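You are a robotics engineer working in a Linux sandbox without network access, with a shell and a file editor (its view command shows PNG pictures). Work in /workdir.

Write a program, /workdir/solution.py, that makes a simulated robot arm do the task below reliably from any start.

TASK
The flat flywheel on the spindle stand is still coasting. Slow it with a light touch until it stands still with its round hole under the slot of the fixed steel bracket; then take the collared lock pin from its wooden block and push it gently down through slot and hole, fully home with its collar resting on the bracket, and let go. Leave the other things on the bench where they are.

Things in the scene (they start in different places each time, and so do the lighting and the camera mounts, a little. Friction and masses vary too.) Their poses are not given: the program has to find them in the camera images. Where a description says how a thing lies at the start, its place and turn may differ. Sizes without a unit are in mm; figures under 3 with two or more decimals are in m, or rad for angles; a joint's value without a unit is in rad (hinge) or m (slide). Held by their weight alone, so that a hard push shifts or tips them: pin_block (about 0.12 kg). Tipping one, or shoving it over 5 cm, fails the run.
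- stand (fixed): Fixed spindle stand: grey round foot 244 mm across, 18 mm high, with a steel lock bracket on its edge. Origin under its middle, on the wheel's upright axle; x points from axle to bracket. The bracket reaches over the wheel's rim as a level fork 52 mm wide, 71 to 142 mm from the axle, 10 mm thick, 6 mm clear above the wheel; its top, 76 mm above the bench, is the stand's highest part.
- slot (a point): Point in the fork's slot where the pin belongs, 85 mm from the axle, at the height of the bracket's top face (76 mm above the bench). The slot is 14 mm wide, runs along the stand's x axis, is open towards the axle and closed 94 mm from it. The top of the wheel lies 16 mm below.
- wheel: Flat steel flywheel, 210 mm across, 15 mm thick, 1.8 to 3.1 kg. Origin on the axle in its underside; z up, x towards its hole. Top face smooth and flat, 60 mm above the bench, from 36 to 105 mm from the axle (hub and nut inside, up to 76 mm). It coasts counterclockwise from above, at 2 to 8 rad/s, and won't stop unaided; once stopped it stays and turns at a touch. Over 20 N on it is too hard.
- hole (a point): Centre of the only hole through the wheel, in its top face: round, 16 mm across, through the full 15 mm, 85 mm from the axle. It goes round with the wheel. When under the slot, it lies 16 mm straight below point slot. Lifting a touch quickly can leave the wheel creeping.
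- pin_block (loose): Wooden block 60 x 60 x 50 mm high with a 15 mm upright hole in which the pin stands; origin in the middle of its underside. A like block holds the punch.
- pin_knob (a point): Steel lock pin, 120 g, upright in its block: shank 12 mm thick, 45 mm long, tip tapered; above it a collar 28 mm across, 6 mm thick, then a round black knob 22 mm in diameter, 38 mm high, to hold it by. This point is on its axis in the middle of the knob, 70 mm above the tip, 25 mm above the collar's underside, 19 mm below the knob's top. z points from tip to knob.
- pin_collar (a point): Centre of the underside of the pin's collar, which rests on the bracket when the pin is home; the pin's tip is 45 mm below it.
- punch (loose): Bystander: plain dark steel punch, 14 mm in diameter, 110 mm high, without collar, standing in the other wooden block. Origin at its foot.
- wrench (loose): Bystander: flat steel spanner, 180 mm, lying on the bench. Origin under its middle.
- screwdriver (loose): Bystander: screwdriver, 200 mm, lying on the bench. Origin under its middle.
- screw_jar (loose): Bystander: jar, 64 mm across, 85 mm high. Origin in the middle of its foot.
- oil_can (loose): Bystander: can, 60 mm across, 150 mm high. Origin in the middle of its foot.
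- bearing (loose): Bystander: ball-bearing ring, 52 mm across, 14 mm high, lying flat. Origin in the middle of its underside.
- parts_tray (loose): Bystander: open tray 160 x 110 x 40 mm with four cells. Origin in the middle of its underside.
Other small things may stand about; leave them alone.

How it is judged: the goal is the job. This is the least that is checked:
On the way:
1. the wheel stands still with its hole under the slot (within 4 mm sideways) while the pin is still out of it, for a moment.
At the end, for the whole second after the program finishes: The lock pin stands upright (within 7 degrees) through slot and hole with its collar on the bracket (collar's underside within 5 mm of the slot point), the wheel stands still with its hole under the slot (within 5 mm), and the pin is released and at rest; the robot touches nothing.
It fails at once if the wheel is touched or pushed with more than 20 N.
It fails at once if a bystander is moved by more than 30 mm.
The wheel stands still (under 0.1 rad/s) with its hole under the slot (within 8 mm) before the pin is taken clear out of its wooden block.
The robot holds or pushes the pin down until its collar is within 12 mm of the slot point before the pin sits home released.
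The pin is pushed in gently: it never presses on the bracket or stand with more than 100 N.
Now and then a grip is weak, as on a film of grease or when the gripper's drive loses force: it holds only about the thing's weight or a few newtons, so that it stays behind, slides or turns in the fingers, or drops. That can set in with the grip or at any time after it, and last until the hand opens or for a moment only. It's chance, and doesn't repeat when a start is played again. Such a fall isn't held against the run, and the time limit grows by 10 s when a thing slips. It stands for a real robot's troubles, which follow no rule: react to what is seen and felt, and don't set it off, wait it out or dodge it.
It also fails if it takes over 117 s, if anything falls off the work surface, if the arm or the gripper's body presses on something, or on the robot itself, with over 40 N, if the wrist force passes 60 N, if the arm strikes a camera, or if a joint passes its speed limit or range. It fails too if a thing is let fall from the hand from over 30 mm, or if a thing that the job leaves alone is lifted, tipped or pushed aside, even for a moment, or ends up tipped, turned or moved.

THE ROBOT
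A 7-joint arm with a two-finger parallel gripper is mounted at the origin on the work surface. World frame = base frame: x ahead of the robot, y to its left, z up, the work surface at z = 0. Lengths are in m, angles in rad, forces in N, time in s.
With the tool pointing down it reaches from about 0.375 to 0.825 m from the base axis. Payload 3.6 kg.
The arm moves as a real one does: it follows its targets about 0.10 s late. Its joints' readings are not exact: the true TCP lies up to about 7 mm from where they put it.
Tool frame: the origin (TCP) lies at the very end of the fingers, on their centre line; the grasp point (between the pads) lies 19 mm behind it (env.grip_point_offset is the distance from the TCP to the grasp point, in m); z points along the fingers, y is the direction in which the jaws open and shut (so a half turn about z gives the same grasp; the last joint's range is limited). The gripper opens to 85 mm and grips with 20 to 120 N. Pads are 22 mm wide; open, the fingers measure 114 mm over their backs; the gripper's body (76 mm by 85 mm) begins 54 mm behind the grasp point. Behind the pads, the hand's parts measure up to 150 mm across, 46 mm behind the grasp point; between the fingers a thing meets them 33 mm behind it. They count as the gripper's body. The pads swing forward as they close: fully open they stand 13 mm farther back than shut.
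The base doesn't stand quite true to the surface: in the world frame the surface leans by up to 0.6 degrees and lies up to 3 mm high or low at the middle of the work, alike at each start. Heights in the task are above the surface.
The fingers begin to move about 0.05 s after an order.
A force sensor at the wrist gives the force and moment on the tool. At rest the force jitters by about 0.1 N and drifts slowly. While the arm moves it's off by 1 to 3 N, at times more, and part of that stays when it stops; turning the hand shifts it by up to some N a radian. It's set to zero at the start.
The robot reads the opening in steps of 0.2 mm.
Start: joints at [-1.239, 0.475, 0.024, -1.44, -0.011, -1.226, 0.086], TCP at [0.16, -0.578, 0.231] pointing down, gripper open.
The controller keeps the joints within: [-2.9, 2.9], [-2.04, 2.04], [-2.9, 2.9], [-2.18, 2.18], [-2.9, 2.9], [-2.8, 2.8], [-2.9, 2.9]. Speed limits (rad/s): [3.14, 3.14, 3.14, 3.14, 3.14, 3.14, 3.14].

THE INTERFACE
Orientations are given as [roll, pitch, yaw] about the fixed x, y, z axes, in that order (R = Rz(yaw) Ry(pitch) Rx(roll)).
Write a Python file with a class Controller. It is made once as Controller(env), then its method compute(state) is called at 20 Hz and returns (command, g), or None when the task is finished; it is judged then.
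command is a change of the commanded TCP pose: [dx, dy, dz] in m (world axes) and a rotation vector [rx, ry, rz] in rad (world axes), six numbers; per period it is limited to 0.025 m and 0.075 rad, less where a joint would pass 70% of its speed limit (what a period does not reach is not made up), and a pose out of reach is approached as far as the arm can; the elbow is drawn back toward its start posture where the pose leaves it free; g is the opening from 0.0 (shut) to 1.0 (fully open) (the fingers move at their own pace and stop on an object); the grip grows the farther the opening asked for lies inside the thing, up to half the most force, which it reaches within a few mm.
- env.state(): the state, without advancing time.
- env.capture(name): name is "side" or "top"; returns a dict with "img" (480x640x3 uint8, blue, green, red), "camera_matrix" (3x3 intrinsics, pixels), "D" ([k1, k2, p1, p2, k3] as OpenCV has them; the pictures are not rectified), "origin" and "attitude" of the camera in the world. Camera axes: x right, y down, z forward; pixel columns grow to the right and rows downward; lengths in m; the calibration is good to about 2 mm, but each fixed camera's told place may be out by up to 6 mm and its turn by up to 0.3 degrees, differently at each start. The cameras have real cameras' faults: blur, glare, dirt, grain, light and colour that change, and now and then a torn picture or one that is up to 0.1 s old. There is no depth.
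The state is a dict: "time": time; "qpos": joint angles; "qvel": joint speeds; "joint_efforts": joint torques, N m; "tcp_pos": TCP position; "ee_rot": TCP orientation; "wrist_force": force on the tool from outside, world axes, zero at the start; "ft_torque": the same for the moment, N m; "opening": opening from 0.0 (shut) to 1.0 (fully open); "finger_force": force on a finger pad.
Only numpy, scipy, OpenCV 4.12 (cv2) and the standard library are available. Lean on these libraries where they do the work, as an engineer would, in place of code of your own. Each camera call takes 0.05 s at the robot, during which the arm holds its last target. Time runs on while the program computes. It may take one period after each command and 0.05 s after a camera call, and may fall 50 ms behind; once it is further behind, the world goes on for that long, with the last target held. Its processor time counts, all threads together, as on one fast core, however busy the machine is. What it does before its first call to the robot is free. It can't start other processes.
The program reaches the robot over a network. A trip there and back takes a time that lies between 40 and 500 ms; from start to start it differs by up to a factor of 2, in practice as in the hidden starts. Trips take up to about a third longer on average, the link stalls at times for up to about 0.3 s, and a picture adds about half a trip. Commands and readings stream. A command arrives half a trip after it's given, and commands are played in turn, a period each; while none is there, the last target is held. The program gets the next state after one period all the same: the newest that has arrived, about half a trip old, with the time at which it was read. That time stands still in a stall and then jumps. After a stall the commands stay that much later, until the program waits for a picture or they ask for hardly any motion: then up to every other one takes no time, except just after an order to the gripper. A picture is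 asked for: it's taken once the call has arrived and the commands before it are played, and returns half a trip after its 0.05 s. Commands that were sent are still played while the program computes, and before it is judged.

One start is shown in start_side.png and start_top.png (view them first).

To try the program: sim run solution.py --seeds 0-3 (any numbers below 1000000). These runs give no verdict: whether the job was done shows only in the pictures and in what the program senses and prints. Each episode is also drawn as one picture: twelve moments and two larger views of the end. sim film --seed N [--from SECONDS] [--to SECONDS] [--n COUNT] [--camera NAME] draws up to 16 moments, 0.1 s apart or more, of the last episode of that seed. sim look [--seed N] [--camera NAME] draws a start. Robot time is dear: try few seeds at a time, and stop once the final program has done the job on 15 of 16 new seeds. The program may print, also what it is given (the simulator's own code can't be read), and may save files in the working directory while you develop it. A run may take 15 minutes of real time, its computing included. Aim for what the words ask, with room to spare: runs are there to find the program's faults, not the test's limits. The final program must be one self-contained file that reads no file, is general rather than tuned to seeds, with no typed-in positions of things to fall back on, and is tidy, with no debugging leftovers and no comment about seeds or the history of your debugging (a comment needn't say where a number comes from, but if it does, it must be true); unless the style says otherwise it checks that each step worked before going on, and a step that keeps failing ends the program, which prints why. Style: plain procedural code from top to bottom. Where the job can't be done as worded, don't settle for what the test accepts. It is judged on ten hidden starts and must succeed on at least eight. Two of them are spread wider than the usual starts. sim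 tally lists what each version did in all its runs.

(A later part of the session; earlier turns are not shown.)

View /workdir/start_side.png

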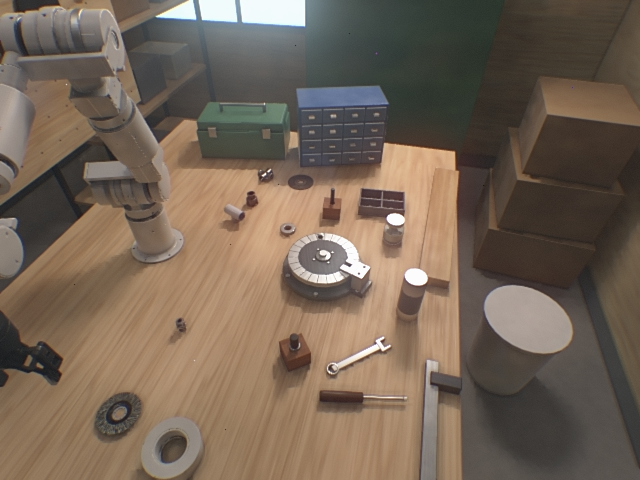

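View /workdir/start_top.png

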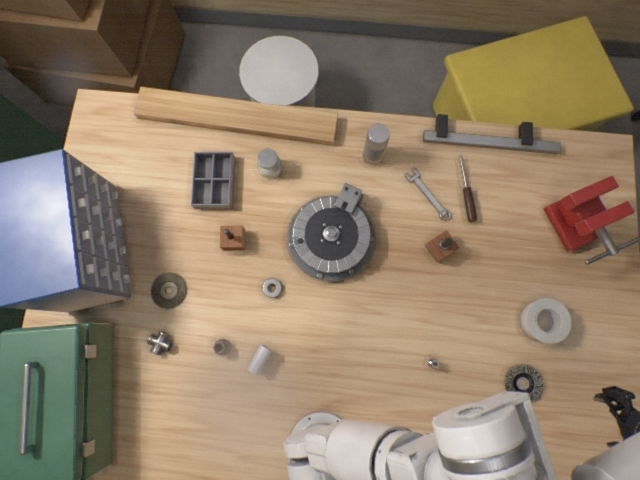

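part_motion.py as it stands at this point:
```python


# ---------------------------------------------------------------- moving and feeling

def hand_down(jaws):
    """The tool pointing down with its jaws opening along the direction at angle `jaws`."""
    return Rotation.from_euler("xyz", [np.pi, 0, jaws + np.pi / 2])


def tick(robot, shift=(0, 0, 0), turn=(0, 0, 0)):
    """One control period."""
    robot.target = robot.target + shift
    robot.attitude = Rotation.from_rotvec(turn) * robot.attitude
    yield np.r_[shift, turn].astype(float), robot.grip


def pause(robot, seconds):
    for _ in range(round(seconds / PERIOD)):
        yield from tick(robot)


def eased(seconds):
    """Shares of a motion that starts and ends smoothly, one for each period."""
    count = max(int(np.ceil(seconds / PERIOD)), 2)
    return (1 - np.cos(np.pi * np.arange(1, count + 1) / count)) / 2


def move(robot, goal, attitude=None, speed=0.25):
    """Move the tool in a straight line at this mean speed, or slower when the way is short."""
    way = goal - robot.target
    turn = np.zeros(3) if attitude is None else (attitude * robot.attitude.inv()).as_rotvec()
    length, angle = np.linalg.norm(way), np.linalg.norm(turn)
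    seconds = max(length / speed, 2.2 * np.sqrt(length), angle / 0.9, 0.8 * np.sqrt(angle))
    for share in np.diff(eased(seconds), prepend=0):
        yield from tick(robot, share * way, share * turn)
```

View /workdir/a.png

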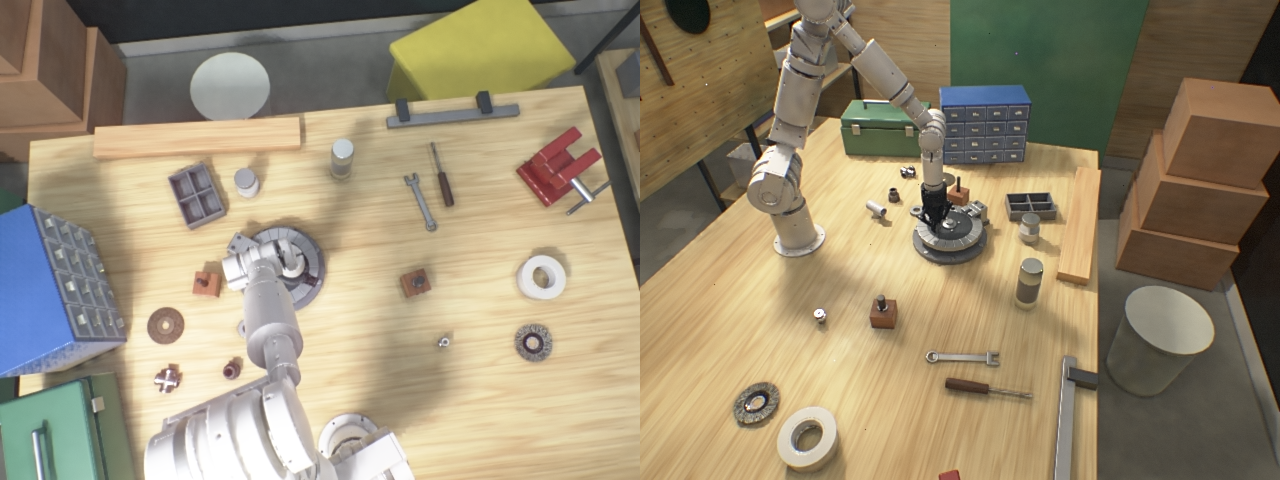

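```bash
cd /workdir; cat >> part_vision.py <<'E'


def find_pin(views, stand, candidates):
    """Place of the block that holds the pin, among candidates (place, likeness); None if none does."""
    best, best_merit = None, 0
    for guess, likeness in candidates:
        places, weights, lead = [], [], 0
        for view in views:
            error = camera_error(view, stand)
            place, pin_misfit = fit_block(view, guess + error, PIN_SHAPE)
            _, punch_misfit = fit_block(view, guess + error, PUNCH_SHAPE)
            places.append(place - error)
            weights.append(pin_misfit ** -2)
            lead += np.log(punch_misfit / pin_misfit)
        merit = likeness * min(lead, 0.5)
        if lead > 0.15 and abs(places[0] - places[1]) < 0.012 and merit > best_merit:
            best, best_merit = np.average(places, weights=weights), merit
        if best_merit >= likeness * 0.5:
            break
    return best
E
cat > part_motion.py <<'E'


# ---------------------------------------------------------------- moving and feeling

UP = np.array([0.0, 0.0, 1.0])
TOUCH_R, TOUCH_FORCE = 0.060, 4.5
FULL_OPENING, PAD_HALF_WIDTH, OPEN_SETBACK = 0.085, 0.011, 0.013
NEAREST_REACH = 0.375
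TRAVEL_Z = 0.19
GRASP_Z, KNOB_WIDTH, SHANK = 0.064, 0.022, 0.045


def hand_down(yaw):
    """The tool pointing down; its jaws open at right angles to the direction `yaw`."""
    return Rotation.from_euler("xyz", [np.pi, 0, yaw])


def easy_yaw(yaw, place):
    """Of the two yaws that give the same grasp, the one nearer the middle of the last joint's range."""
    return np.angle(place) + wrap(yaw - np.angle(place), np.pi)


def tick(robot, target=None, attitude=None):
    """One control period, which takes the commanded pose to the one given."""
    target = robot.target if target is None else target
    attitude = robot.attitude if attitude is None else attitude
    command = np.r_[target - robot.target, (attitude * robot.attitude.inv()).as_rotvec()]
    robot.target, robot.attitude = target, attitude
    yield command, robot.grip


def pause(robot, seconds):
    """Hold still until the readings have moved on by this long."""
    for _ in range(round(seconds / PERIOD)):
        yield from tick(robot)
        yield from await_link(robot)


def await_link(robot):
    while robot.states[-1]["time"] == robot.states[-2]["time"]:
        yield from tick(robot)


def reading(robot, key, count=1):
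    return np.mean([state[key] for state in robot.states[-count:]], axis=0)


def settle(robot):
    """Wait until the arm has caught up with its commands and is at rest."""
    for _ in range(40):
        yield from pause(robot, PERIOD)
        here = reading(robot, "tcp_pos")
        if np.linalg.norm(here - robot.target) < 0.005 and np.linalg.norm(here - reading(robot, "tcp_pos", 5)) < 0.0005:
            return
    raise StepFailed(f"the arm does not reach {np.round(robot.target, 3)}")


def eased(seconds):
    """Shares of a motion that starts and ends smoothly, one for each period."""
    count = max(int(np.ceil(seconds / PERIOD)), 2)
    return (1 - np.cos(np.pi * np.arange(1, count + 1) / count)) / 2


def move(robot, goal, attitude=None, speed=0.3, bend=None):
    """Move the tool to the goal, straight or on a curve that bends towards the point `bend`."""
    start, start_attitude = robot.target, robot.attitude
    bend = (start + goal) / 2 if bend is None else bend
    turn = np.zeros(3) if attitude is None else (attitude * start_attitude.inv()).as_rotvec()
    length, angle = np.linalg.norm(bend - start) + np.linalg.norm(goal - bend), np.linalg.norm(turn)
    for s in eased(max(length / speed, 2.2 * np.sqrt(length), angle / 0.9, 0.8 * np.sqrt(angle))):
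        yield from tick(robot, (1 - s) ** 2 * start + 2 * s * (1 - s) * bend + s ** 2 * goal,
                        Rotation.from_rotvec(s * turn) * start_attitude)


def set_grip(robot, width):
    """Order an opening and wait until the fingers have stopped."""
    before, robot.grip = reading(robot, "opening"), width / FULL_OPENING
    for _ in range(40):
        yield from pause(robot, PERIOD)
        now = reading(robot, "opening")
        stopped = abs(now - before) > 0.02 and abs(now - reading(robot, "opening", 4)) < 0.003
        if stopped or abs(now - robot.grip) < 0.02:
            return


def feel(robot, direction, distance, speed, force):
    """Creep along until the tool meets this much force, counted from the tare. Returns whether it did."""
    for _ in range(int(np.ceil(distance / (speed * PERIOD)))):
        yield from tick(robot, robot.target + direction * speed * PERIOD)
        yield from await_link(robot)
        if push(robot, direction) > force:
            return True
    return False


def tare(robot):
    yield from settle(robot)
    robot.tare = reading(robot, "wrist_force", 3)


def push(robot, direction):
    """The force that the tool exerts in this direction."""
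    return (robot.tare - reading(robot, "wrist_force", 2)) @ direction


# ---------------------------------------------------------------- the wheel

def touch_wheel(robot, stand, place, yaw):
    """Put the shut fingertips lightly on the wheel."""
    robot.grip = 0.0
    clearance = 0.013 if stand.bench is None else 0.004
    wheel_top = WHEEL_TOP + (stand.bench or 0)
    yield from move(robot, point(place, wheel_top + 0.04), hand_down(yaw), bend=point(place, robot.target[2]))
    yield from move(robot, point(place, wheel_top + clearance), speed=0.05)
    yield from tare(robot)
    if stand.bench is None:
        yield from pause(robot, 0.5)
        robot.target = reading(robot, "tcp_pos", 6)
    if not (yield from feel(robot, -UP, 2 * clearance + 0.004, 0.003, 1.2)):
        raise StepFailed("the fingers do not meet the wheel")
    yield from pause(robot, 0.4)


def press(robot, place, attitude=None):
    """One period of keeping a light, even pressure on the wheel."""
    rise = np.clip(0.0003 * (push(robot, -UP) - TOUCH_FORCE), -0.0015, 0.004)
    yield from tick(robot, point(place, robot.target[2] + rise * PERIOD), attitude)


def leave_wheel(robot):
    """Ease off the wheel slowly, so as not to set it creeping, and then rise clear of the stand."""
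    touching = reading(robot, "tcp_pos")[2]
    while reading(robot, "tcp_pos")[2] < touching + 0.0008 or push(robot, -UP) > 1.0:
        if robot.target[2] > touching + 0.006:
            break
        yield from tick(robot, robot.target + 0.0025 * PERIOD * UP)
    yield from move(robot, robot.target + 0.03 * UP)


def plan_stroke(stand, turn):
    """Where on the wheel to begin a stroke that turns it, and how much of the turn it can do.

    The stroke keeps clear of the bracket and within reach. It best ends on the side nearest the robot,
    where the arm's play on lifting off points at the axle and cannot turn the wheel."""
    starts = np.exp(1j * ANGLES[::8])
    for share in np.linspace(1, 0.1, 10):
        arcs = starts[:, None] * np.exp(1j * np.linspace(0, share * turn, 20))
        free = (abs(np.angle(arcs / stand.heading)) > 1.0) & (abs(stand.axle + TOUCH_R * arcs) > NEAREST_REACH)
        arcs = arcs[free.all(axis=1)]
        if len(arcs):
            return TOUCH_R * arcs[abs(stand.axle + TOUCH_R * arcs[:, -1]).argmin(), 0], share * turn
    raise StepFailed("the wheel's top face is out of reach")


def brake_wheel(robot, stand):
    """Rest the fingertips on the wheel until its drag has died away; this also gives the bench's height."""
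    spot, _ = plan_stroke(stand, 0)
    yield from touch_wheel(robot, stand, stand.axle + spot, easy_yaw(np.angle(stand.heading), stand.axle))
    for period in range(100):
        yield from press(robot, stand.axle + spot)
        if period > 24 and abs(push(robot, point(1j * spot / TOUCH_R, 0))) < 0.8:
            break
    stand.bench = reading(robot, "tcp_pos", 4)[2] - WHEEL_TOP
    yield from leave_wheel(robot)


def turn_wheel(robot, stand, turn):
    """Lead the wheel round by this angle; the hand turns with it so that the fingertips do not slip."""
    spot, turn = plan_stroke(stand, turn)
    yaw = np.angle(stand.axle) - turn / 2
    yield from touch_wheel(robot, stand, stand.axle + spot, yaw)
    wanted = (flat(reading(robot, "tcp_pos")) - stand.axle) * np.exp(1j * turn)
    for angle in turn * eased(max(abs(turn) / 0.8, 0.4 + 1.5 * np.sqrt(abs(turn)))):
        yield from press(robot, stand.axle + spot * np.exp(1j * angle), hand_down(yaw + angle))
    for period in range(50):
        short = np.angle(wanted / (flat(reading(robot, "tcp_pos")) - stand.axle))
        if period > 10 and abs(short) < 0.05:
            turn += 1.5 * short * PERIOD
        if period > 14 and abs(short) < 0.004:
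            break
        yield from press(robot, stand.axle + spot * np.exp(1j * turn))
    yield from leave_wheel(robot)


def step_aside(robot, place):
    """Take the arm out of both cameras' sight of this place, to the side away from the side camera."""
    away = -np.sign(np.angle(flat(robot.first_views[1].origin) / place))
    aside = 0.46 * np.exp(1j * (np.angle(place) + 0.6 * away))
    yield from move(robot, point(aside, TRAVEL_Z), bend=point(flat(robot.target), TRAVEL_Z + 0.03))


def look_at_hole(robot, stand):
    """The hole's angle from the slot, and whether the wheel stands still."""
    angles = []
    for _ in range(5):
        angle = find_hole([take_view(robot.env, name) for name in CAMERAS], stand)
        if angle is None:
            continue
        if angles and abs(wrap(angle - angles[-1])) < 0.014:
            return angle - wrap(angle - angles[-1]) / 2, True
        angles.append(angle)
        if len(angles) == 3:
            return angle, False
    raise StepFailed("the wheel's hole cannot be made out")


def align_wheel(robot, stand):
    """Look and turn until the wheel stands still with its hole under the slot."""
    for stroke in range(8):
        yield from step_aside(robot, stand.axle)
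        angle, still = look_at_hole(robot, stand)
        print(f"hole {1000 * HOLE_R * angle:.1f} mm from the slot, wheel {'still' if still else 'moving'}")
        if still and HOLE_R * abs(angle) < (0.0015 if stroke < 3 else 0.0023):
            return
        yield from turn_wheel(robot, stand, -angle)
    raise StepFailed("the wheel does not come to rest with its hole under the slot")


# ---------------------------------------------------------------- the bracket

def on_stand(stand, local, height):
    return point(stand.axle + local * stand.heading, stand.bench + height)


def feel_fork(robot, stand, direction, distance):
    """Feel for the fork along a direction of the stand's frame; returns the tool's place there on touching."""
    way = point(direction * stand.heading, 0)
    yield from tare(robot)
    if not (yield from feel(robot, way, distance, 0.009, 2.5)):
        raise StepFailed("the fingers do not meet the bracket")
    touching = flat(reading(robot, "tcp_pos"))
    yield from move(robot, point(touching, robot.target[2]) - 0.004 * way)
    return (touching - stand.axle) / stand.heading


def measure_fork(robot, stand):
    """Correct the stand's place by touch: both flanks of the fork between the open pads, then its front."""
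    attitude = hand_down(easy_yaw(np.angle(stand.heading), stand.axle))
    low, high = FORK_TOP - 0.008, FORK_TOP + 0.012
    play = FULL_OPENING - 2 * FORK_HALF_WIDTH
    robot.grip = 1.0
    yield from move(robot, on_stand(stand, HOLE_R, high), attitude)
    yield from set_grip(robot, FULL_OPENING)
    yield from move(robot, on_stand(stand, HOLE_R, low - OPEN_SETBACK), speed=0.04)
    left = yield from feel_fork(robot, stand, 1j, play + 0.004)
    yield from move(robot, on_stand(stand, left - 1j * (play - 0.005), low - OPEN_SETBACK))
    right = yield from feel_fork(robot, stand, -1j, 0.015)
    if abs((left - right).imag - play) > 0.004:
        raise StepFailed("what the fingers felt is not as wide as the bracket")
    stand.axle += 0.5j * (left + right).imag * stand.heading

    before_prong = FORK_FRONT - PAD_HALF_WIDTH - 0.015 + 0.017j
    yield from move(robot, robot.target + (high - low + OPEN_SETBACK) * UP)
    robot.grip = 0.0
    yield from move(robot, on_stand(stand, before_prong, high))
    yield from set_grip(robot, 0)
    yield from move(robot, on_stand(stand, before_prong, low + 0.001), speed=0.03)
    front = yield from feel_fork(robot, stand, 1, 0.035)
    stand.axle += (front.real + PAD_HALF_WIDTH - FORK_FRONT) * stand.heading
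    yield from move(robot, robot.target + (high - low) * UP)


# ---------------------------------------------------------------- the pin

def holds_knob(robot):
    return abs(reading(robot, "opening") * FULL_OPENING - KNOB_WIDTH) < 0.004


def take_pin(robot, stand, place, yaw):
    z = stand.bench + GRASP_Z
    robot.grip = 0.7
    first = easy_yaw(yaw + np.pi / 2, place)
    yield from move(robot, point(place, TRAVEL_Z - 0.03), hand_down(first))
    yield from move(robot, point(place, z), speed=0.1)
    yield from settle(robot)
    yield from close_gently(robot)
    yield from set_grip(robot, 0.045)
    yield from move(robot, point(place, z), hand_down(yaw))
    for attempt in range(4):
        yield from tare(robot)
        yield from close_gently(robot)
        yield from move(robot, point(place, z + 0.06), speed=0.06)
        yield from move(robot, point(place, z + 0.1))
        if holds_knob(robot):
            return
        yield from set_grip(robot, 0.055)
        yield from move(robot, point(place, z), speed=0.1)
    raise StepFailed("the pin does not stay in the fingers")


def close_gently(robot):
    while robot.grip * FULL_OPENING > KNOB_WIDTH - 0.008:
        robot.grip -= 0.025
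        yield from tick(robot)
    yield from pause(robot, 0.5)


def insert_pin(robot, stand):
    home = FORK_TOP + GRASP_Z - BLOCK_TOP
    yield from move(robot, on_stand(stand, HOLE_R, GRASP_Z + 0.1), bend=on_stand(stand, 0, GRASP_Z + 0.1))
    yield from tare(robot)
    for name in CAMERAS:
        take_view(robot.env, name)
    if not holds_knob(robot):
        raise StepFailed("dropped")
    for height, speed in ((SHANK + 0.004, 0.02), (SHANK - 0.010, 0.008), (SHANK - 0.028, 0.004), (-0.010, 0.008)):
        if (yield from feel(robot, -UP, robot.target[2] - (stand.bench + home + height), speed, 4)):
            break
    yield from pause(robot, 0.4)
    print("stopped", reading(robot, "tcp_pos")[2] - stand.bench - home, reading(robot, "wrist_force") - robot.tare)
    yield from set_grip(robot, 0.05)
    yield from move(robot, robot.target + 0.06 * UP)


def job(robot):
    for _ in range(3):
        robot.first_views = views = [take_view(robot.env, name, 3) for name in CAMERAS]
        stand = find_stand(views)
        block = stand and find_pin(views, stand, block_candidates(views, stand, 4))
        if block is not None:
            break
    else:
        raise StepFailed("the stand and the pin cannot both be made out")
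    stand.bench = None
    yield from brake_wheel(robot, stand)
    yield from measure_fork(robot, stand)
    yield from align_wheel(robot, stand)
    yield from take_pin(robot, stand, block, easy_yaw(np.angle(stand.heading), stand.axle))
    yield from insert_pin(robot, stand)
    yield from step_aside(robot, stand.axle)
    print(look_at_hole(robot, stand))


class Controller:
    def __init__(self, env):
        state = env.state()
        self.robot = SimpleNamespace(env=env, states=[state], grip=1.0, tare=np.zeros(3),
                                     target=np.array(state["tcp_pos"]),
                                     attitude=Rotation.from_euler("xyz", state["ee_rot"]))
        self.steps = job(self.robot)

    def compute(self, state):
        self.robot.states = self.robot.states[-20:] + [state]
        try:
            return next(self.steps, None)
        except StepFailed as failure:
            print(f"Giving up: {failure}.")
            return None
E
python3 - <<'E'
s=open('/workdir/part_motion.py').read()
s=s.replace("    yield from measure_fork(robot, stand)\n","    block -= stand.axle\n    yield from measure_fork(robot, stand)\n    block += stand.axle\n")
open('/workdir/part_motion.py','w').write(s)
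E
cat > devtail.py <<'E'

import pickle, inspect
np.set_printoptions(suppress=True, precision=4)
LOG=[];SHOTS=[];TAG=[];INFO={}
def _gen(n):
    f=globals()[n]
    def g(r,*a,**k):
        TAG.append(n)
        if a and hasattr(a[0],'axle'): INFO['stand']=a[0]; ax=a[0].axle
        try: out=yield from f(r,*a,**k)
        finally: TAG.pop()
        if not TAG: print('  [%.1f] %s'%(r.states[-1]['time'],n), out if out is not None else '', np.round((a[0].axle-ax)*1000,1) if n=='measure_fork' else '', round(a[0].bench*1000,1) if n=='brake_wheel' else '')
        if n=='feel_fork': INFO.setdefault('fork',[]).append(out)
        return out
    globals()[n]=g
for _n,_f in list(globals().items()):
    if inspect.isgeneratorfunction(_f) and _n not in('job','tick','await_link'): _gen(_n)
class _Env:
    def __init__(s,e): s.e=e; s.state=e.state
    def capture(s,n):
        c=s.e.capture(n); SHOTS.append(dict(c,name=n,t1=s.e.state()['time'],tag='/'.join(TAG),k=len(LOG))); return c
_C=Controller
class Controller(_C):
    def __init__(s,env): _C.__init__(s,_Env(env))
    def compute(s,st):
        out=None
        try: out=_C.compute(s,st)
        finally:
            LOG.append(('/'.join(TAG),s.robot.target.copy(),st,s.robot.grip,s.robot.tare))
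            if out is None or len(LOG)%20==0:
                key='%.5f'%SHOTS[0]['origin'][0]
                with open('data/run_%s.pkl'%key,'ab' if INFO.get('n') else 'wb') as f:
                    pickle.dump((LOG[INFO.get('n',0):],SHOTS[INFO.get('m',0):],INFO),f)
                if not INFO.get('n'): print('key',key)
                INFO['n']=len(LOG);INFO['m']=len(SHOTS)
        return out
E
cat > mk.sh <<'E'
cat part_vision.py part_motion.py > solution.py; cat solution.py devtail.py > dev.py
E
cat > lg.py <<'E'
import pickle,numpy as np,sys
np.set_printoptions(suppress=True,linewidth=200,precision=1,floatmode='fixed')
def load(k):
    L=[];S=[];f=open('data/run_%s.pkl'%k,'rb')
    while 1:
        try:a,b,I=pickle.load(f)
        except EOFError: return L,S,I
        L+=a;S+=b
if __name__=='__main__':
    L,S,I=load(sys.argv[1]);st=I['stand']
    for t,g,s,gr,tare in [l for l in L if sys.argv[2] in l[0] and (len(sys.argv)<5 or float(sys.argv[4])<l[2]['time']<float(sys.argv[5]))][::int(sys.argv[3])]:
        loc=lambda p,o=0:(lambda c:np.array([c.real,c.imag,p[2]]))((p[0]+1j*p[1]-o)/st.heading)
        print('/'.join(t.split('/')[-2:])[-22:],'%.2f'%s['time'],loc(s['tcp_pos']-[0,0,st.bench],st.axle)*1000,loc(s['tcp_pos']-g)*1000,loc(s['wrist_force']-tare),'%.1f %.0f'%(s['opening']*85,s['finger_force']))
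E
sh mk.sh; time sim run dev.py --seeds 0-2
```

```text
seed 0: ran (83.23 s, 1.06 s of it while the program computed)
  peaks (forces smoothed over 0.04 s; joint_speed as a share of its limit): {'wrist_N': 16.97, 'joint_speed': 0.7}
  printed:
    key 0.27783
      [16.4] brake_wheel   -3.4
      [28.3] measure_fork  (-2.4-1.9j) 
    hole 72.3 mm from the slot, wheel still
    hole 3.0 mm from the slot, wheel still
    hole 0.0 mm from the slot, wheel still
      [53.2] align_wheel   
      [63.8] take_pin   
    stopped -0.008256869494494987 [-2.593  -0.2088 16.0664]
      [78.8] insert_pin   
      [80.4] step_aside   
    (np.float64(0.0), True)
seed 1: ran (82.28 s, 1.11 s of it while the program computed)
  peaks (forces smoothed over 0.04 s; joint_speed as a share of its limit): {'wrist_N': 16.66, 'joint_speed': 0.46}
  printed:
    key 0.27712
      [16.2] brake_wheel   -2.8
      [27.8] measure_fork  (0.1-5.3j) 
    hole -230.7 mm from the slot, wheel still
    hole 56.7 mm from the slot, wheel still
    hole -13.0 mm from the slot, wheel still
    hole -0.4 mm from the slot, wheel still
      [65.5] align_wheel   
      [77.3] take_pin   
    Giving up: the arm does not reach [0.524 0.201 0.161].
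seed 2: ran (96.66 s, 1.26 s of it while the program computed)
  peaks (forces smoothed over 0.04 s; joint_speed as a share of its limit): {'wrist_N': 18.64, 'joint_speed': 0.69}
  printed:
    key 0.27494
      [17.5] brake_wheel   -4.0
      [28.9] measure_fork  (-7.7-5.1j) 
    hole 125.0 mm from the slot, wheel still
    hole -36.0 mm from the slot, wheel still
    hole 2.6 mm from the slot, wheel still
    hole -1.1 mm from the slot, wheel still
      [65.2] align_wheel   
      [77.1] take_pin   
    stopped -0.0014057284508408735 [-2.66    0.5871 19.6578]
      [91.9] insert_pin   
      [93.5] step_aside   
    (np.float64(0.008726646259971549), True)
seed 0 drawn, picture: /workdir/pics/film_28_0.png
seed 1 drawn, picture: /workdir/pics/film_28_1.png
seed 2 drawn, picture: /workdir/pics/film_28_2.png
3 run

real	5m11.537s
user	0m0.027s
sys	0m0.017s
```

View /workdir/pics/film_28_0.png

```bash
cd /workdir; python3 lg.py 0.27712 turn_wheel 4 30 54; echo; python3 lg.py 0.27783 _pin 6; echo; python3 lg.py 0.27712 insert_pin 6
```

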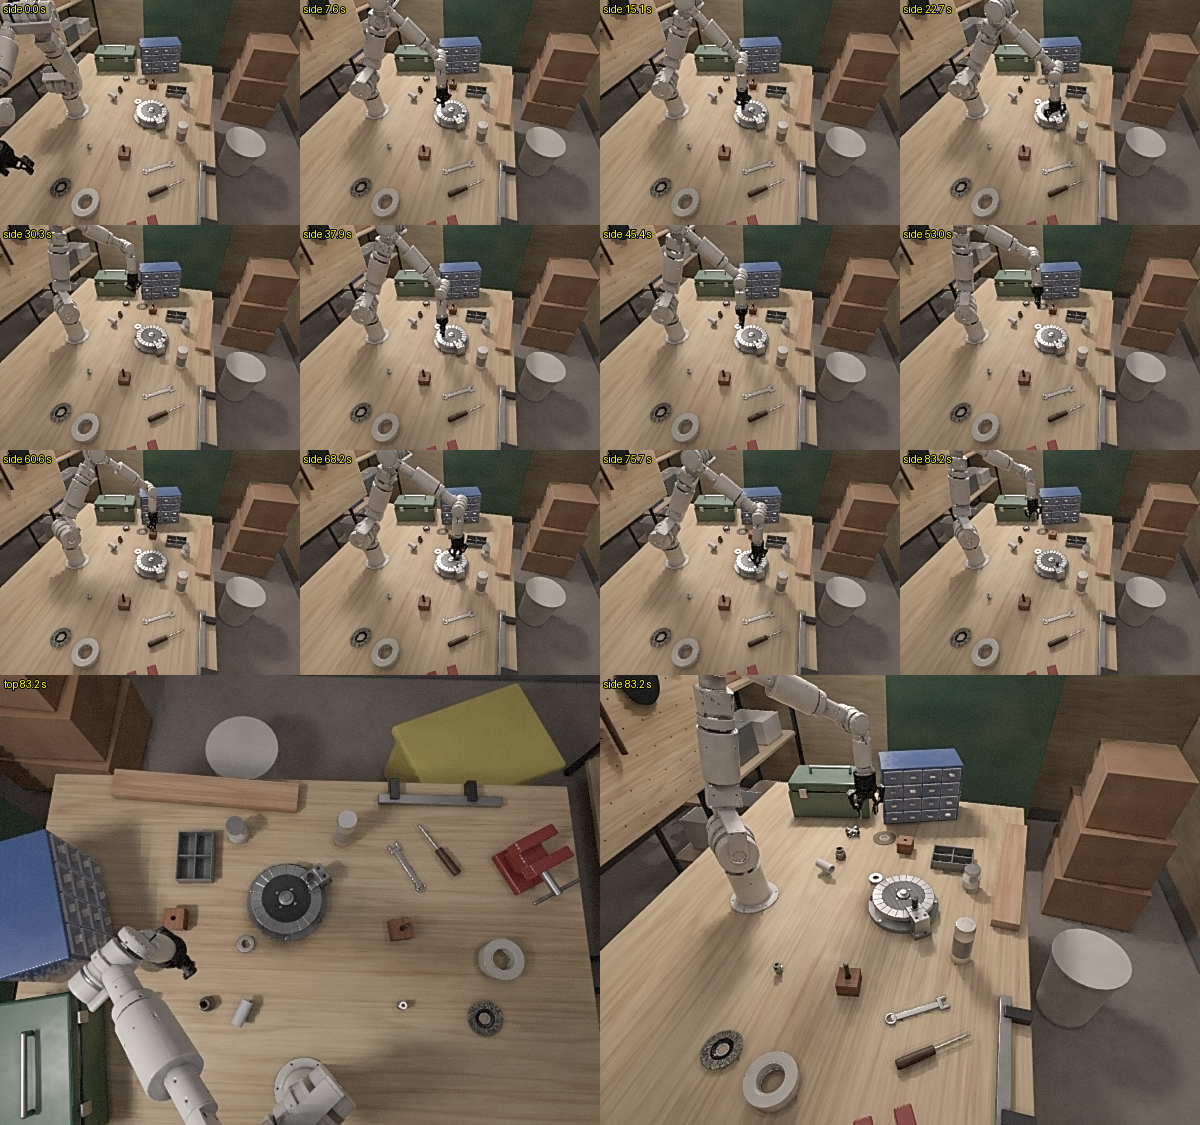

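```text
touch_wheel/move 30.69 [ 81.7 271.4 192.9] [0.6 1.7 0.1] [0.2 0.1 0.2] 0.0 0
touch_wheel/move 30.89 [ 81.8 271.4 192.9] [ 4.2 17.6  0.3] [0.3 0.2 0.3] 0.0 0
touch_wheel/move 31.09 [ 80.3 266.5 192.6] [ 9.3 41.5  1.0] [ 0.5  0.4 -0.0] 0.0 0
touch_wheel/move 31.29 [ 74.8 246.5 191.7] [12.1 58.3  3.1] [0.8 0.3 0.4] 0.0 0
touch_wheel/move 31.49 [ 66.9 215.1 189.8] [13.0 65.7  7.2] [0.4 0.1 0.2] 0.0 0
touch_wheel/move 31.69 [ 58.4 177.4 186.0] [12.5 63.4 13.4] [-0.8 -0.8 -0.4] 0.0 0
touch_wheel/move 31.89 [ 49.6 139.3 178.9] [10.1 53.2 19.7] [ 0.4 -1.7 -0.3] 0.0 0
touch_wheel/move 32.09 [ 41.8 105.5 168.0] [ 6.6 38.4 24.7] [-0.2 -1.6 -0.4] 0.0 0
touch_wheel/move 32.29 [ 34.2  77.1 153.8] [ 1.4 20.5 26.7] [-1.3 -3.6  0.4] 0.0 0
touch_wheel/move 32.49 [ 30.5  61.0 137.7] [-1.4  8.8 24.6] [-1.1 -2.1  0.0] 0.0 0
touch_wheel/move 32.69 [ 29.0  52.3 122.1] [-2.6  1.2 18.7] [-1.9 -2.5 -0.1] 0.0 0
touch_wheel/move 32.89 [ 30.4  47.8 110.3] [-1.2 -3.2 10.3] [-1.3 -2.6  0.7] 0.0 0
touch_wheel/move 33.09 [ 29.9  46.6 102.6] [-1.6 -4.4  8.5] [-2.8 -2.8 -0.0] 0.0 0
touch_wheel/move 33.29 [30.5 48.6 98.9] [-1.1 -2.4 18.8] [-2.1 -2.9  0.6] 0.0 0
touch_wheel/move 33.49 [32.6 51.6 90.9] [ 1.0  0.6 23.5] [-2.1 -2.2  0.6] 0.0 0
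settle/pause 33.69 [32.7 52.4 76.3] [ 1.2  1.4 12.3] [-1.4 -2.5  0.6] 0.0 0
settle/pause 33.89 [31.8 51.3 65.7] [0.3 0.3 1.7] [-2.3 -2.7 -0.0] 0.0 0
settle/pause 34.09 [31.3 50.8 63.1] [-0.3 -0.2 -0.9] [-2.2 -2.7  0.2] 0.0 0
touch_wheel/feel 34.29 [31.0 50.9 62.3] [-0.6 -0.1 -1.5] [-0.0 -0.0  0.1] 0.0 0
touch_wheel/feel 34.49 [31.4 50.8 63.4] [-0.2 -0.2  0.2] [-0.1  0.1  0.0] 0.0 0
touch_wheel/feel 34.69 [31.6 50.8 63.6] [ 0.0 -0.2  1.0] [-0.0  0.1  0.1] 0.0 0
touch_wheel/feel 34.89 [31.7 50.8 63.1] [ 0.1 -0.2  1.1] [-0.1 -0.1 -0.0] 0.0 0
touch_wheel/feel 35.09 [31.7 50.8 62.6] [ 0.1 -0.3  1.1] [-0.0 -0.0  0.1] 0.0 0
touch_wheel/feel 35.29 [31.7 50.8 62.0] [ 0.1 -0.2  1.1] [ 0.1  0.1 -0.0] 0.0 0
touch_wheel/feel 35.49 [31.7 50.8 61.4] [ 0.1 -0.2  1.1] [-0.1  0.0  0.2] 0.0 0
touch_wheel/feel 35.69 [31.7 50.8 60.8] [ 0.1 -0.2  1.1] [0.0 0.1 0.2] 0.0 0
touch_wheel/feel 35.89 [31.7 50.8 60.2] [ 0.1 -0.2  1.1] [-0.0  0.5  0.7] 0.0 0
touch_wheel/pause 36.09 [31.9 50.8 59.8] [ 0.4 -0.3  0.9] [0.2 0.6 3.0] -0.0 2
touch_wheel/pause 36.29 [32.1 50.8 59.4] [ 0.6 -0.3  0.5] [0.7 1.3 6.1] -0.0 3
turn_wheel/press 36.49 [32.1 50.7 59.4] [ 1.2 -0.7  0.5] [0.5 1.3 6.0] -0.0 3
turn_wheel/press 36.69 [32.1 50.8 59.4] [ 4.2 -2.3  0.4] [0.4 1.1 6.1] -0.0 3
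turn_wheel/press 36.89 [30.9 51.5 59.5] [ 8.5 -4.1  0.3] [0.5 1.3 5.5] -0.0 3
turn_wheel/press 37.09 [27.3 53.6 59.5] [12.9 -4.6  0.3] [0.9 1.3 5.4] -0.0 3
turn_wheel/press 37.29 [21.1 56.5 59.6] [17.2 -3.4  0.3] [1.6 1.7 5.5] -0.0 3
turn_wheel/press 37.49 [12.2 59.2 59.6] [20.8 -0.2  0.3] [1.9 2.7 5.8] -0.0 3
turn_wheel/press 37.69 [ 1.0 60.6 59.6] [22.8  4.7  0.2] [1.4 4.2 6.3] -0.0 3
turn_wheel/press 37.89 [-12.0  59.6  59.6] [22.6 10.6  0.1] [0.9 4.9 7.3] -0.0 3
turn_wheel/press 38.09 [-25.8  55.1  59.7] [19.9 16.2  0.0] [-0.2  5.4  6.2] -0.0 3
turn_wheel/press 38.29 [-38.6  47.0  59.8] [15.3 20.5  0.0] [-0.4  3.4  5.2] -0.0 3
turn_wheel/press 38.49 [-48.9  35.7  59.9] [ 9.6 22.7  0.1] [0.6 2.9 4.0] -0.0 2
turn_wheel/press 38.69 [-56.0  22.2  59.9] [ 4.0 22.2  0.2] [1.8 2.5 3.5] 0.0 2
turn_wheel/press 38.89 [-60.5   8.4  60.8] [-1.6 19.8  1.3] [ 1.8  2.8 -0.7] 0.0 0
turn_wheel/press 39.09 [-62.4  -4.0  61.2] [-6.1 16.6  1.9] [2.4 3.6 0.2] 0.0 0
turn_wheel/press 39.29 [-61.9 -15.9  61.0] [-8.5 11.5  2.0] [1.7 3.9 0.0] 0.0 0
turn_wheel/press 39.49 [-61.1 -25.7  60.8] [-10.0   5.8   2.1] [ 1.8  3.7 -0.1] 0.0 0
turn_wheel/press 39.69 [-58.3 -31.7  60.5] [-8.3  1.6  2.0] [1.2 3.1 0.0] 0.0 0
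turn_wheel/press 39.89 [-55.8 -35.4  60.4] [-5.9 -2.1  2.1] [1.0 3.9 0.0] 0.0 0
turn_wheel/press 40.09 [-51.5 -36.8  59.7] [-1.6 -3.5  1.7] [1.2 1.7 2.1] -0.0 1
turn_wheel/press 40.29 [-52.0 -34.7  59.0] [-2.1 -1.4  1.0] [-1.9  3.0  7.5] -0.0 4
turn_wheel/press 40.49 [-52.0 -34.8  58.9] [-2.0 -1.6  0.7] [-1.4  1.6  7.6] 0.0 4
turn_wheel/press 40.69 [-52.1 -34.8  58.9] [-2.0 -1.7  0.6] [-1.5  1.5  7.6] 0.0 4
turn_wheel/press 40.89 [-52.2 -34.6  59.0] [-2.0 -1.7  0.5] [-1.4  1.5  6.8] 0.0 3
turn_wheel/press 41.09 [-52.3 -34.5  59.1] [-2.1 -1.6  0.5] [-1.4  1.3  6.2] 0.0 3
turn_wheel/leave_wheel 41.29 [-52.4 -34.2  59.2] [-2.2 -1.4  0.1] [-1.4  1.5  5.9] 0.0 3
turn_wheel/leave_wheel 41.49 [-52.4 -34.0  59.4] [-2.2 -1.2 -0.3] [-1.4  1.9  5.1] 0.0 2
turn_wheel/leave_wheel 41.69 [-51.6 -33.5  59.5] [-1.3 -0.6 -0.6] [-1.6  2.2  3.9] 0.0 2
turn_wheel/leave_wheel 41.89 [-49.8 -32.2  59.7] [ 0.4  0.6 -1.0] [-0.1  3.2  2.4] -0.0 1
leave_wheel/move 42.09 [-47.8 -31.0  60.0] [ 2.4  1.9 -2.2] [0.8 3.2 0.6] 0.0 0
leave_wheel/move 42.29 [-46.7 -29.9  60.7] [  3.5   3.0 -21.1] [1.5 4.0 0.2] 0.0 0
touch_wheel/move 44.04 [ 60.9 222.9 199.6] [-19.8 -47.2   6.8] [1.7 4.6 0.3] 0.0 0
touch_wheel/move 45.74 [ 81.3 271.4 192.9] [20.5 39.5  0.6] [ 1.2  3.4 -0.1] 0.0 0
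touch_wheel/move 45.94 [ 79.5 262.2 192.7] [ 56.4 102.0   5.0] [3.4 4.6 0.1] 0.0 0
touch_wheel/move 46.14 [ 53.5 212.3 191.1] [ 69.7 127.1  16.6] [ 2.6  4.5 -0.5] 0.0 0
touch_wheel/move 46.34 [ 14.0 136.8 186.3] [ 58.1 104.7  34.6] [ 2.1  3.4 -1.0] 0.0 0
touch_wheel/move 46.54 [-27.2  66.0 169.7] [29.7 58.4 44.5] [1.6 3.4 0.9] 0.0 0
touch_wheel/move 46.74 [-52.6  21.2 144.7] [ 7.2 19.2 39.6] [1.1 1.3 0.0] 0.0 0
touch_wheel/move 46.94 [-60.2   1.1 120.6] [-0.2 -0.8 20.9] [2.5 2.9 0.3] 0.0 0
touch_wheel/move 47.14 [-61.9  -2.9 104.2] [-2.0 -4.7 13.2] [ 2.4  1.9 -0.7] 0.0 0
touch_wheel/move 47.34 [-61.8  -0.5  99.0] [-1.9 -2.4 22.6] [1.9 1.7 0.7] 0.0 0
touch_wheel/move 47.54 [-59.6   1.8  87.5] [ 0.3 -0.0 21.9] [2.6 1.4 0.6] 0.0 0
settle/pause 47.74 [-57.7   3.9  72.8] [2.2 2.1 8.8] [3.0 3.0 0.2] 0.0 0
settle/pause 47.94 [-59.4   2.3  64.7] [0.5 0.4 0.7] [2.3 1.6 0.0] 0.0 0
settle/pause 48.14 [-60.3   1.2  64.1] [-0.3 -0.6  0.1] [2.3 1.8 0.1] 0.0 0
touch_wheel/feel 48.34 [-60.0   1.6  63.9] [-0.1 -0.3  0.5] [-0.1  0.1  0.2] 0.0 0
touch_wheel/feel 48.54 [-59.8   1.8  63.8] [ 0.2 -0.0  1.0] [-0.0  0.2  0.2] 0.0 0
touch_wheel/feel 48.74 [-59.8   1.6  63.5] [ 0.2 -0.2  1.3] [-0.1  0.2 -0.1] 0.0 0
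touch_wheel/feel 48.94 [-59.8   1.6  62.9] [ 0.2 -0.2  1.3] [-0.2  0.2  0.1] 0.0 0
touch_wheel/feel 49.14 [-59.9   1.6  62.1] [ 0.1 -0.2  1.1] [-0.2  0.0  0.2] 0.0 0
touch_wheel/feel 49.34 [-59.9   1.6  61.5] [ 0.1 -0.2  1.1] [-0.2  0.1 -0.1] 0.0 0
touch_wheel/feel 49.54 [-59.9   1.6  60.9] [ 0.1 -0.2  1.1] [-0.3 -0.0 -0.1] 0.0 0
touch_wheel/feel 49.74 [-59.9   1.5  60.4] [ 0.0 -0.3  1.2] [-0.8 -0.0  1.6] 0.0 1
touch_wheel/pause 49.94 [-60.1   1.3  59.9] [-0.1 -0.5  0.7] [-1.1  0.4  4.3] 0.0 2
touch_wheel/pause 50.14 [-60.2   1.0  59.6] [-0.2 -0.9  0.4] [-1.0  0.6  6.5] 0.0 3
turn_wheel/press 50.34 [-60.2   1.0  59.6] [-0.2 -2.3  0.2] [-1.2  0.6  6.7] 0.0 3
turn_wheel/press 50.54 [-60.2   1.0  59.5] [-0.6 -6.3  0.0] [-0.8  0.9  7.3] -0.0 4
turn_wheel/press 50.74 [-60.3   1.8  59.7] [ -1.8 -11.6   0.0] [-0.2 -0.2  5.6] -0.0 3
turn_wheel/press 50.94 [-60.1   5.7  59.8] [ -3.7 -14.7   0.2] [ 0.0 -0.6  5.3] 0.0 3
turn_wheel/press 51.14 [-59.2  12.7  59.9] [ -5.8 -14.7   0.2] [-0.6 -0.1  4.6] -0.0 3
turn_wheel/press 51.34 [-57.3  19.6  59.8] [ -7.2 -13.4   0.0] [-3.3  0.4  7.1] 0.0 4
turn_wheel/press 51.54 [-54.7  26.7  59.5] [ -7.3 -10.1  -0.5] [-0.7 -1.5  9.4] 0.0 5
turn_wheel/press 51.74 [-51.7  32.1  59.4] [-5.7 -6.4 -0.9] [-0.9 -0.9 10.1] 0.0 5
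turn_wheel/press 51.94 [-49.5  35.5  59.6] [-3.5 -3.1 -1.1] [-1.1 -1.0  8.8] 0.0 5
turn_wheel/press 52.14 [-48.6  36.6  59.7] [-2.6 -1.9 -1.1] [-1.0 -1.3  7.9] 0.0 4
turn_wheel/press 52.34 [-48.6  36.6  59.7] [-2.7 -2.0 -1.3] [-0.7 -1.3  7.8] 0.0 4
turn_wheel/press 52.54 [-48.6  36.7  59.7] [-3.1 -2.4 -1.6] [-1.2 -1.3  8.5] 0.0 4
turn_wheel/press 52.74 [-48.5  36.8  59.6] [-3.4 -2.8 -1.9] [-1.4 -1.3  9.3] 0.0 5
turn_wheel/press 52.94 [-48.3  37.2  59.5] [-3.5 -2.8 -2.4] [-1.5 -1.4 10.0] 0.0 5
turn_wheel/press 53.14 [-48.0  37.6  59.4] [-3.5 -2.7 -2.8] [-1.4 -1.4 10.5] 0.0 5
turn_wheel/press 53.34 [-47.5  38.0  59.7] [-3.2 -2.4 -2.9] [-1.4 -1.4  8.9] 0.0 4
turn_wheel/leave_wheel 53.54 [-47.1  38.5  59.9] [-2.7 -2.0 -3.0] [-1.0 -1.1  6.8] 0.0 3
turn_wheel/leave_wheel 53.74 [-46.8  38.6  60.1] [-2.5 -1.8 -3.3] [-1.1 -1.0  5.1] 0.0 3
leave_wheel/move 53.94 [-46.2  39.1  61.0] [-1.9 -1.3 -3.9] [-0.7 -1.2 -0.2] 0.0 0

take_pin/move 53.23 [-213.2  -13.3  201.4] [ 88.2 -14.4   8.3] [1.4 0.6 0.3] 0.0 0
take_pin/move 55.15 [-301.2   -0.2  193.5] [ -0.1 -49.2  10.0] [ 1.0 -3.9  1.3] 5.8 0
take_pin/move 55.45 [-301.5   39.0  185.9] [ -0.7 -83.5  17.1] [ 0.4 -1.0  1.1] 50.5 0
take_pin/move 55.75 [-301.1  112.8  170.6] [ -0.4 -36.4   7.8] [ 0.5 -0.2 -0.1] 59.5 0
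take_pin/move 56.05 [-294.7  149.3  162.8] [ 6.1  0.2 26.5] [ 1.7 -1.0  0.5] 59.5 0
take_pin/move 56.35 [-305.0  150.7  143.1] [-4.3  1.6 51.9] [-0.1 -0.4 -0.0] 59.5 0
take_pin/move 56.65 [-302.1  148.9   97.9] [-1.3 -0.2 33.3] [ 0.7 -0.1  0.1] 59.5 0
settle/pause 56.95 [-301.4  148.9   66.6] [-0.7 -0.2  2.6] [ 0.8 -1.1 -0.1] 59.5 0
take_pin/close_gently 57.25 [-300.6  148.6   64.0] [ 0.1 -0.5 -0.0] [ 1.1 -0.9  0.2] 59.5 0
take_pin/close_gently 57.55 [-300.5  147.8   63.3] [ 0.2 -1.4 -0.7] [ 1.2 -0.8  0.3] 55.3 0
take_pin/close_gently 57.85 [-300.7  149.0   63.9] [ 0.1 -0.1 -0.1] [ 1.1 -0.9  0.2] 42.6 0
take_pin/close_gently 58.15 [-300.7  149.4   64.1] [0.0 0.2 0.1] [ 1.0 -0.9  0.2] 29.8 0
close_gently/pause 58.45 [-300.5  149.6   64.4] [0.3 0.4 0.4] [ 1.4 -0.7  0.8] 20.3 59
close_gently/pause 58.75 [-300.5  149.6   64.3] [0.3 0.4 0.3] [ 1.4 -0.6  2.9] 20.3 59
set_grip/pause 59.05 [-300.5  149.6   64.3] [0.3 0.4 0.3] [ 1.3 -0.5  4.3] 20.3 59
take_pin/move 59.35 [-301.2  148.7   63.7] [-0.5 -0.5 -0.3] [ 1.1 -1.0  0.2] 45.0 0
take_pin/move 59.65 [-300.8  149.2   64.1] [-0.1  0.0  0.1] [ 1.0 -0.7  0.3] 45.0 0
take_pin/move 59.95 [-300.6  149.3   64.1] [0.2 0.1 0.1] [ 0.6 -0.8 -0.1] 45.0 0
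take_pin/move 60.25 [-300.7  149.2   64.0] [0.0 0.1 0.0] [-0.3  1.5  0.1] 45.0 0
take_pin/move 60.55 [-300.9  149.2   64.0] [-0.2  0.1 -0.0] [-0.2  1.0 -0.0] 45.0 0
take_pin/move 60.85 [-301.1  149.2   63.9] [-0.3  0.1 -0.1] [-0.1  2.5  0.2] 45.0 0
take_pin/close_gently 61.15 [-301.1  149.2   63.9] [-0.4  0.1 -0.1] [-0.2  0.3 -0.1] 45.0 0
take_pin/close_gently 61.45 [-301.7  150.0   62.4] [-0.9  0.9 -1.6] [-0.3  0.2  0.1] 38.8 0
take_pin/close_gently 61.75 [-300.8  149.4   63.7] [-0.0  0.3 -0.3] [-0.2  0.3 -0.2] 25.9 0
close_gently/pause 62.05 [-300.7  149.9   64.2] [0.0 0.8 0.2] [-0.3  0.6  0.5] 20.3 59
take_pin/move 62.35 [-300.6  149.6   64.2] [ 0.1  0.5 -1.3] [-0.3  0.9  0.2] 20.3 59
take_pin/move 62.65 [-300.7  149.2   64.4] [  0.1   0.1 -20.4] [-0.1  0.2 -1.6] 20.3 59
take_pin/move 62.95 [-300.4  147.0   79.2] [  0.4  -2.1 -32.5] [-0.2  0.5 -1.6] 20.3 59
take_pin/move 63.25 [-300.6  148.8  107.4] [  0.1  -0.3 -16.6] [-0.2  0.2 -1.6] 20.3 59
take_pin/move 63.55 [-300.7  149.2  123.5] [  0.1   0.0 -30.5] [-0.2  0.0 -1.3] 20.3 59
insert_pin/move 63.85 [-300.6  149.0  147.3] [-15.5   7.6 -16.7] [-0.2  0.4 -1.9] 20.3 59
insert_pin/move 64.15 [-294.2  147.6  165.6] [-115.0   56.7    1.6] [-2.1  1.4 -0.5] 20.3 59
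insert_pin/move 64.45 [-202.8  104.1  165.3] [-159.1   70.8    1.3] [-0.4 -0.1 -1.8] 20.3 59
insert_pin/move 64.75 [-66.7  43.8 165.7] [-115.0   39.1    1.7] [-0.5  0.4 -0.4] 20.3 59
insert_pin/move 65.05 [ 39.3   3.8 167.3] [-43.7   3.7   3.3] [ 0.1 -0.4 -1.0] 20.3 59
settle/pause 65.35 [ 81.2  -2.3 166.2] [-3.8 -2.3  2.2] [ 0.3  0.1 -0.8] 20.3 59
settle/pause 65.65 [ 83.7   0.5 164.5] [-1.3  0.5  0.5] [-0.2  0.1 -1.4] 20.3 59
insert_pin/feel 66.67 [ 83.9   0.7 164.0] [-1.1  0.7  4.0] [ 0.1 -0.2 -0.2] 21.3 17
insert_pin/feel 66.97 [ 83.9   0.8 162.1] [-1.1  0.8  8.1] [ 0.0  0.3 -0.3] 21.3 17
insert_pin/feel 67.27 [ 84.0   0.9 156.6] [-1.0  0.9  8.6] [-0.1 -0.2  0.2] 21.3 17
insert_pin/feel 67.57 [ 83.9   0.7 149.2] [-1.1  0.7  7.2] [ 0.1 -0.2  0.1] 21.3 17
insert_pin/feel 67.87 [ 83.9   0.6 143.0] [-1.1  0.6  5.2] [-0.1  0.2 -0.0] 21.3 17
insert_pin/feel 68.17 [ 83.8   0.6 138.3] [-1.2  0.6  2.9] [-0.3 -0.0 -0.1] 21.3 17
insert_pin/feel 68.47 [ 83.8   0.6 135.9] [-1.2  0.6  2.9] [-0.1  0.1 -0.0] 21.3 17
insert_pin/feel 68.77 [ 83.8   0.6 133.5] [-1.2  0.6  2.9] [-0.1 -0.0  0.0] 21.3 17
insert_pin/feel 69.07 [ 83.8   0.6 131.1] [-1.2  0.6  2.9] [-0.1  0.0 -0.0] 21.3 17
insert_pin/feel 69.37 [ 83.8   0.6 128.7] [-1.2  0.6  2.9] [-0.2 -0.1 -0.2] 21.3 17
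insert_pin/feel 69.67 [ 83.8   0.6 126.3] [-1.2  0.6  2.1] [-0.1  0.0 -0.2] 21.3 17
insert_pin/feel 69.97 [ 83.9   0.6 124.5] [-1.1  0.6  1.5] [-0.2  0.2 -0.0] 21.3 17
insert_pin/feel 70.27 [ 83.8   0.6 123.3] [-1.2  0.6  1.5] [ 0.2 -0.1 -0.0] 21.3 17
insert_pin/feel 70.57 [ 83.8   0.6 122.1] [-1.2  0.6  1.5] [-0.1  0.2  0.0] 21.3 17
insert_pin/feel 70.87 [ 83.8   0.6 120.9] [-1.2  0.6  1.5] [0.1 0.1 0.0] 21.3 17
insert_pin/feel 71.17 [ 83.8   0.6 119.7] [-1.2  0.6  1.5] [-0.2 -0.1  0.0] 21.3 17
insert_pin/feel 71.47 [ 83.8   0.6 118.5] [-1.2  0.6  1.5] [-0.0  0.1  0.1] 21.3 17
insert_pin/feel 71.77 [ 83.8   0.6 117.3] [-1.2  0.6  1.5] [ 0.0 -0.1 -0.0] 21.3 17
insert_pin/feel 72.07 [ 83.8   0.6 116.1] [-1.2  0.6  1.5] [ 0.1 -0.1  0.0] 21.3 17
insert_pin/feel 72.37 [ 83.8   0.6 114.9] [-1.2  0.6  1.5] [ 0.2 -0.1 -0.2] 21.3 17
insert_pin/feel 72.67 [ 83.9   0.6 113.7] [-1.1  0.6  1.5] [-0.0  0.0 -0.1] 21.3 17
insert_pin/feel 72.97 [ 83.8   0.6 112.5] [-1.2  0.6  1.5] [-0.1 -0.1 -0.1] 21.3 17
insert_pin/feel 73.27 [ 83.8   0.6 111.3] [-1.2  0.6  1.5] [-0.1 -0.0 -0.0] 21.3 17
insert_pin/feel 73.57 [ 83.9   0.6 110.1] [-1.1  0.6  1.5] [ 0.0 -0.2 -0.0] 21.3 17
insert_pin/feel 73.87 [ 83.8   0.6 108.9] [-1.2  0.6  1.5] [-0.1 -0.0 -0.1] 21.3 17
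insert_pin/feel 74.17 [ 83.8   0.6 107.7] [-1.2  0.6  2.3] [-0.1  0.0  0.0] 21.3 17
insert_pin/feel 74.47 [ 83.8   0.6 105.9] [-1.2  0.6  2.9] [-0.2 -0.4  0.0] 21.3 17
insert_pin/feel 74.77 [ 83.8   0.6 103.5] [-1.2  0.6  2.9] [-0.2 -0.1  0.0] 21.3 17
insert_pin/feel 75.07 [ 83.8   0.6 101.1] [-1.2  0.6  2.9] [-0.2 -0.0 -0.3] 21.3 17
insert_pin/feel 75.37 [83.8  0.6 98.7] [-1.2  0.6  2.9] [-0.2 -0.0  0.1] 21.3 17
insert_pin/feel 75.67 [83.8  0.6 96.3] [-1.2  0.6  2.9] [ 0.0 -0.1  0.1] 21.3 17
insert_pin/feel 75.97 [83.9  0.6 93.9] [-1.1  0.6  2.9] [-0.2 -0.2 -0.1] 21.3 17
insert_pin/feel 76.27 [83.8  0.7 91.5] [-1.2  0.7  2.9] [-0.1  0.0 -0.1] 21.3 17
insert_pin/feel 76.57 [84.1  0.7 89.5] [-0.9  0.7  3.3] [-0.2 -0.5  2.7] 21.3 17
insert_pin/feel 76.87 [84.1  0.7 86.9] [-0.9  0.7  3.1] [-0.2 -0.0  2.8] 21.3 17
insert_pin/feel 77.17 [84.1  0.7 84.4] [-0.9  0.7  3.0] [-0.1  0.1  2.7] 21.3 17
insert_pin/pause 77.47 [84.0  0.7 82.0] [-1.0  0.7  2.2] [-0.6  0.3  5.9] 21.5 17
insert_pin/pause 77.77 [84.4  1.1 81.8] [-0.6  1.1  2.0] [-1.5 -2.1 16.0] 21.7 17
set_grip/pause 78.07 [84.5  1.1 81.8] [-0.5  1.1  2.0] [-1.4 -2.0 15.7] 21.7 17
insert_pin/move 78.37 [80.7  2.8 79.5] [ -4.3   2.8 -10.7] [-0.5  0.6  1.3] 50.1 0
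insert_pin/move 78.67 [82.1 -2.3 80.8] [ -2.9  -2.3 -54.2] [-0.4 -0.1 -0.7] 50.1 0

insert_pin/move 77.28 [-339.9 -131.6  135.2] [ -1.9  -0.5 -28.8] [-0.4  0.2 -1.2] 20.3 59
insert_pin/move 77.58 [-339.1 -132.0  163.8] [-82.4 -31.9  -0.2] [-1.0 -0.4 -0.4] 20.3 59
insert_pin/move 77.88 [-275.8 -110.3  165.6] [-165.1  -62.2    1.6] [-0.2 -0.4  0.4] 20.3 59
insert_pin/move 78.17 [-134.5  -56.2  166.1] [-146.7  -44.6    2.1] [ 1.9  2.8 -2.4] 20.3 59
insert_pin/move 78.47 [ -6.4 -15.5 166.7] [-78.9 -14.9   2.7] [ 1.0 -0.4  0.2] 20.3 59
settle/pause 78.78 [ 63.8  -0.6 166.6] [-21.2  -0.6   2.6] [ 1.0  0.6 -0.9] 20.3 59
settle/pause 79.08 [ 79.7  -1.5 164.8] [-5.3 -1.5  0.8] [ 0.3 -0.2 -1.0] 20.3 59
settle/pause 79.38 [ 77.8  -2.2 164.2] [-7.2 -2.2  0.2] [ 0.3 -0.2 -0.8] 20.3 59
settle/pause 79.67 [ 78.4  -2.2 164.1] [-6.6 -2.2  0.1] [ 0.3 -0.2 -0.7] 20.3 59
settle/pause 79.97 [ 78.8  -2.3 164.1] [-6.2 -2.3  0.1] [ 0.1 -0.0 -0.9] 20.3 59
settle/pause 80.28 [ 78.9  -2.4 164.1] [-6.1 -2.4  0.1] [ 0.3 -0.0 -0.8] 20.3 59
settle/pause 80.58 [ 79.0  -2.4 164.1] [-6.0 -2.4  0.1] [ 0.1  0.0 -0.7] 20.3 59
```

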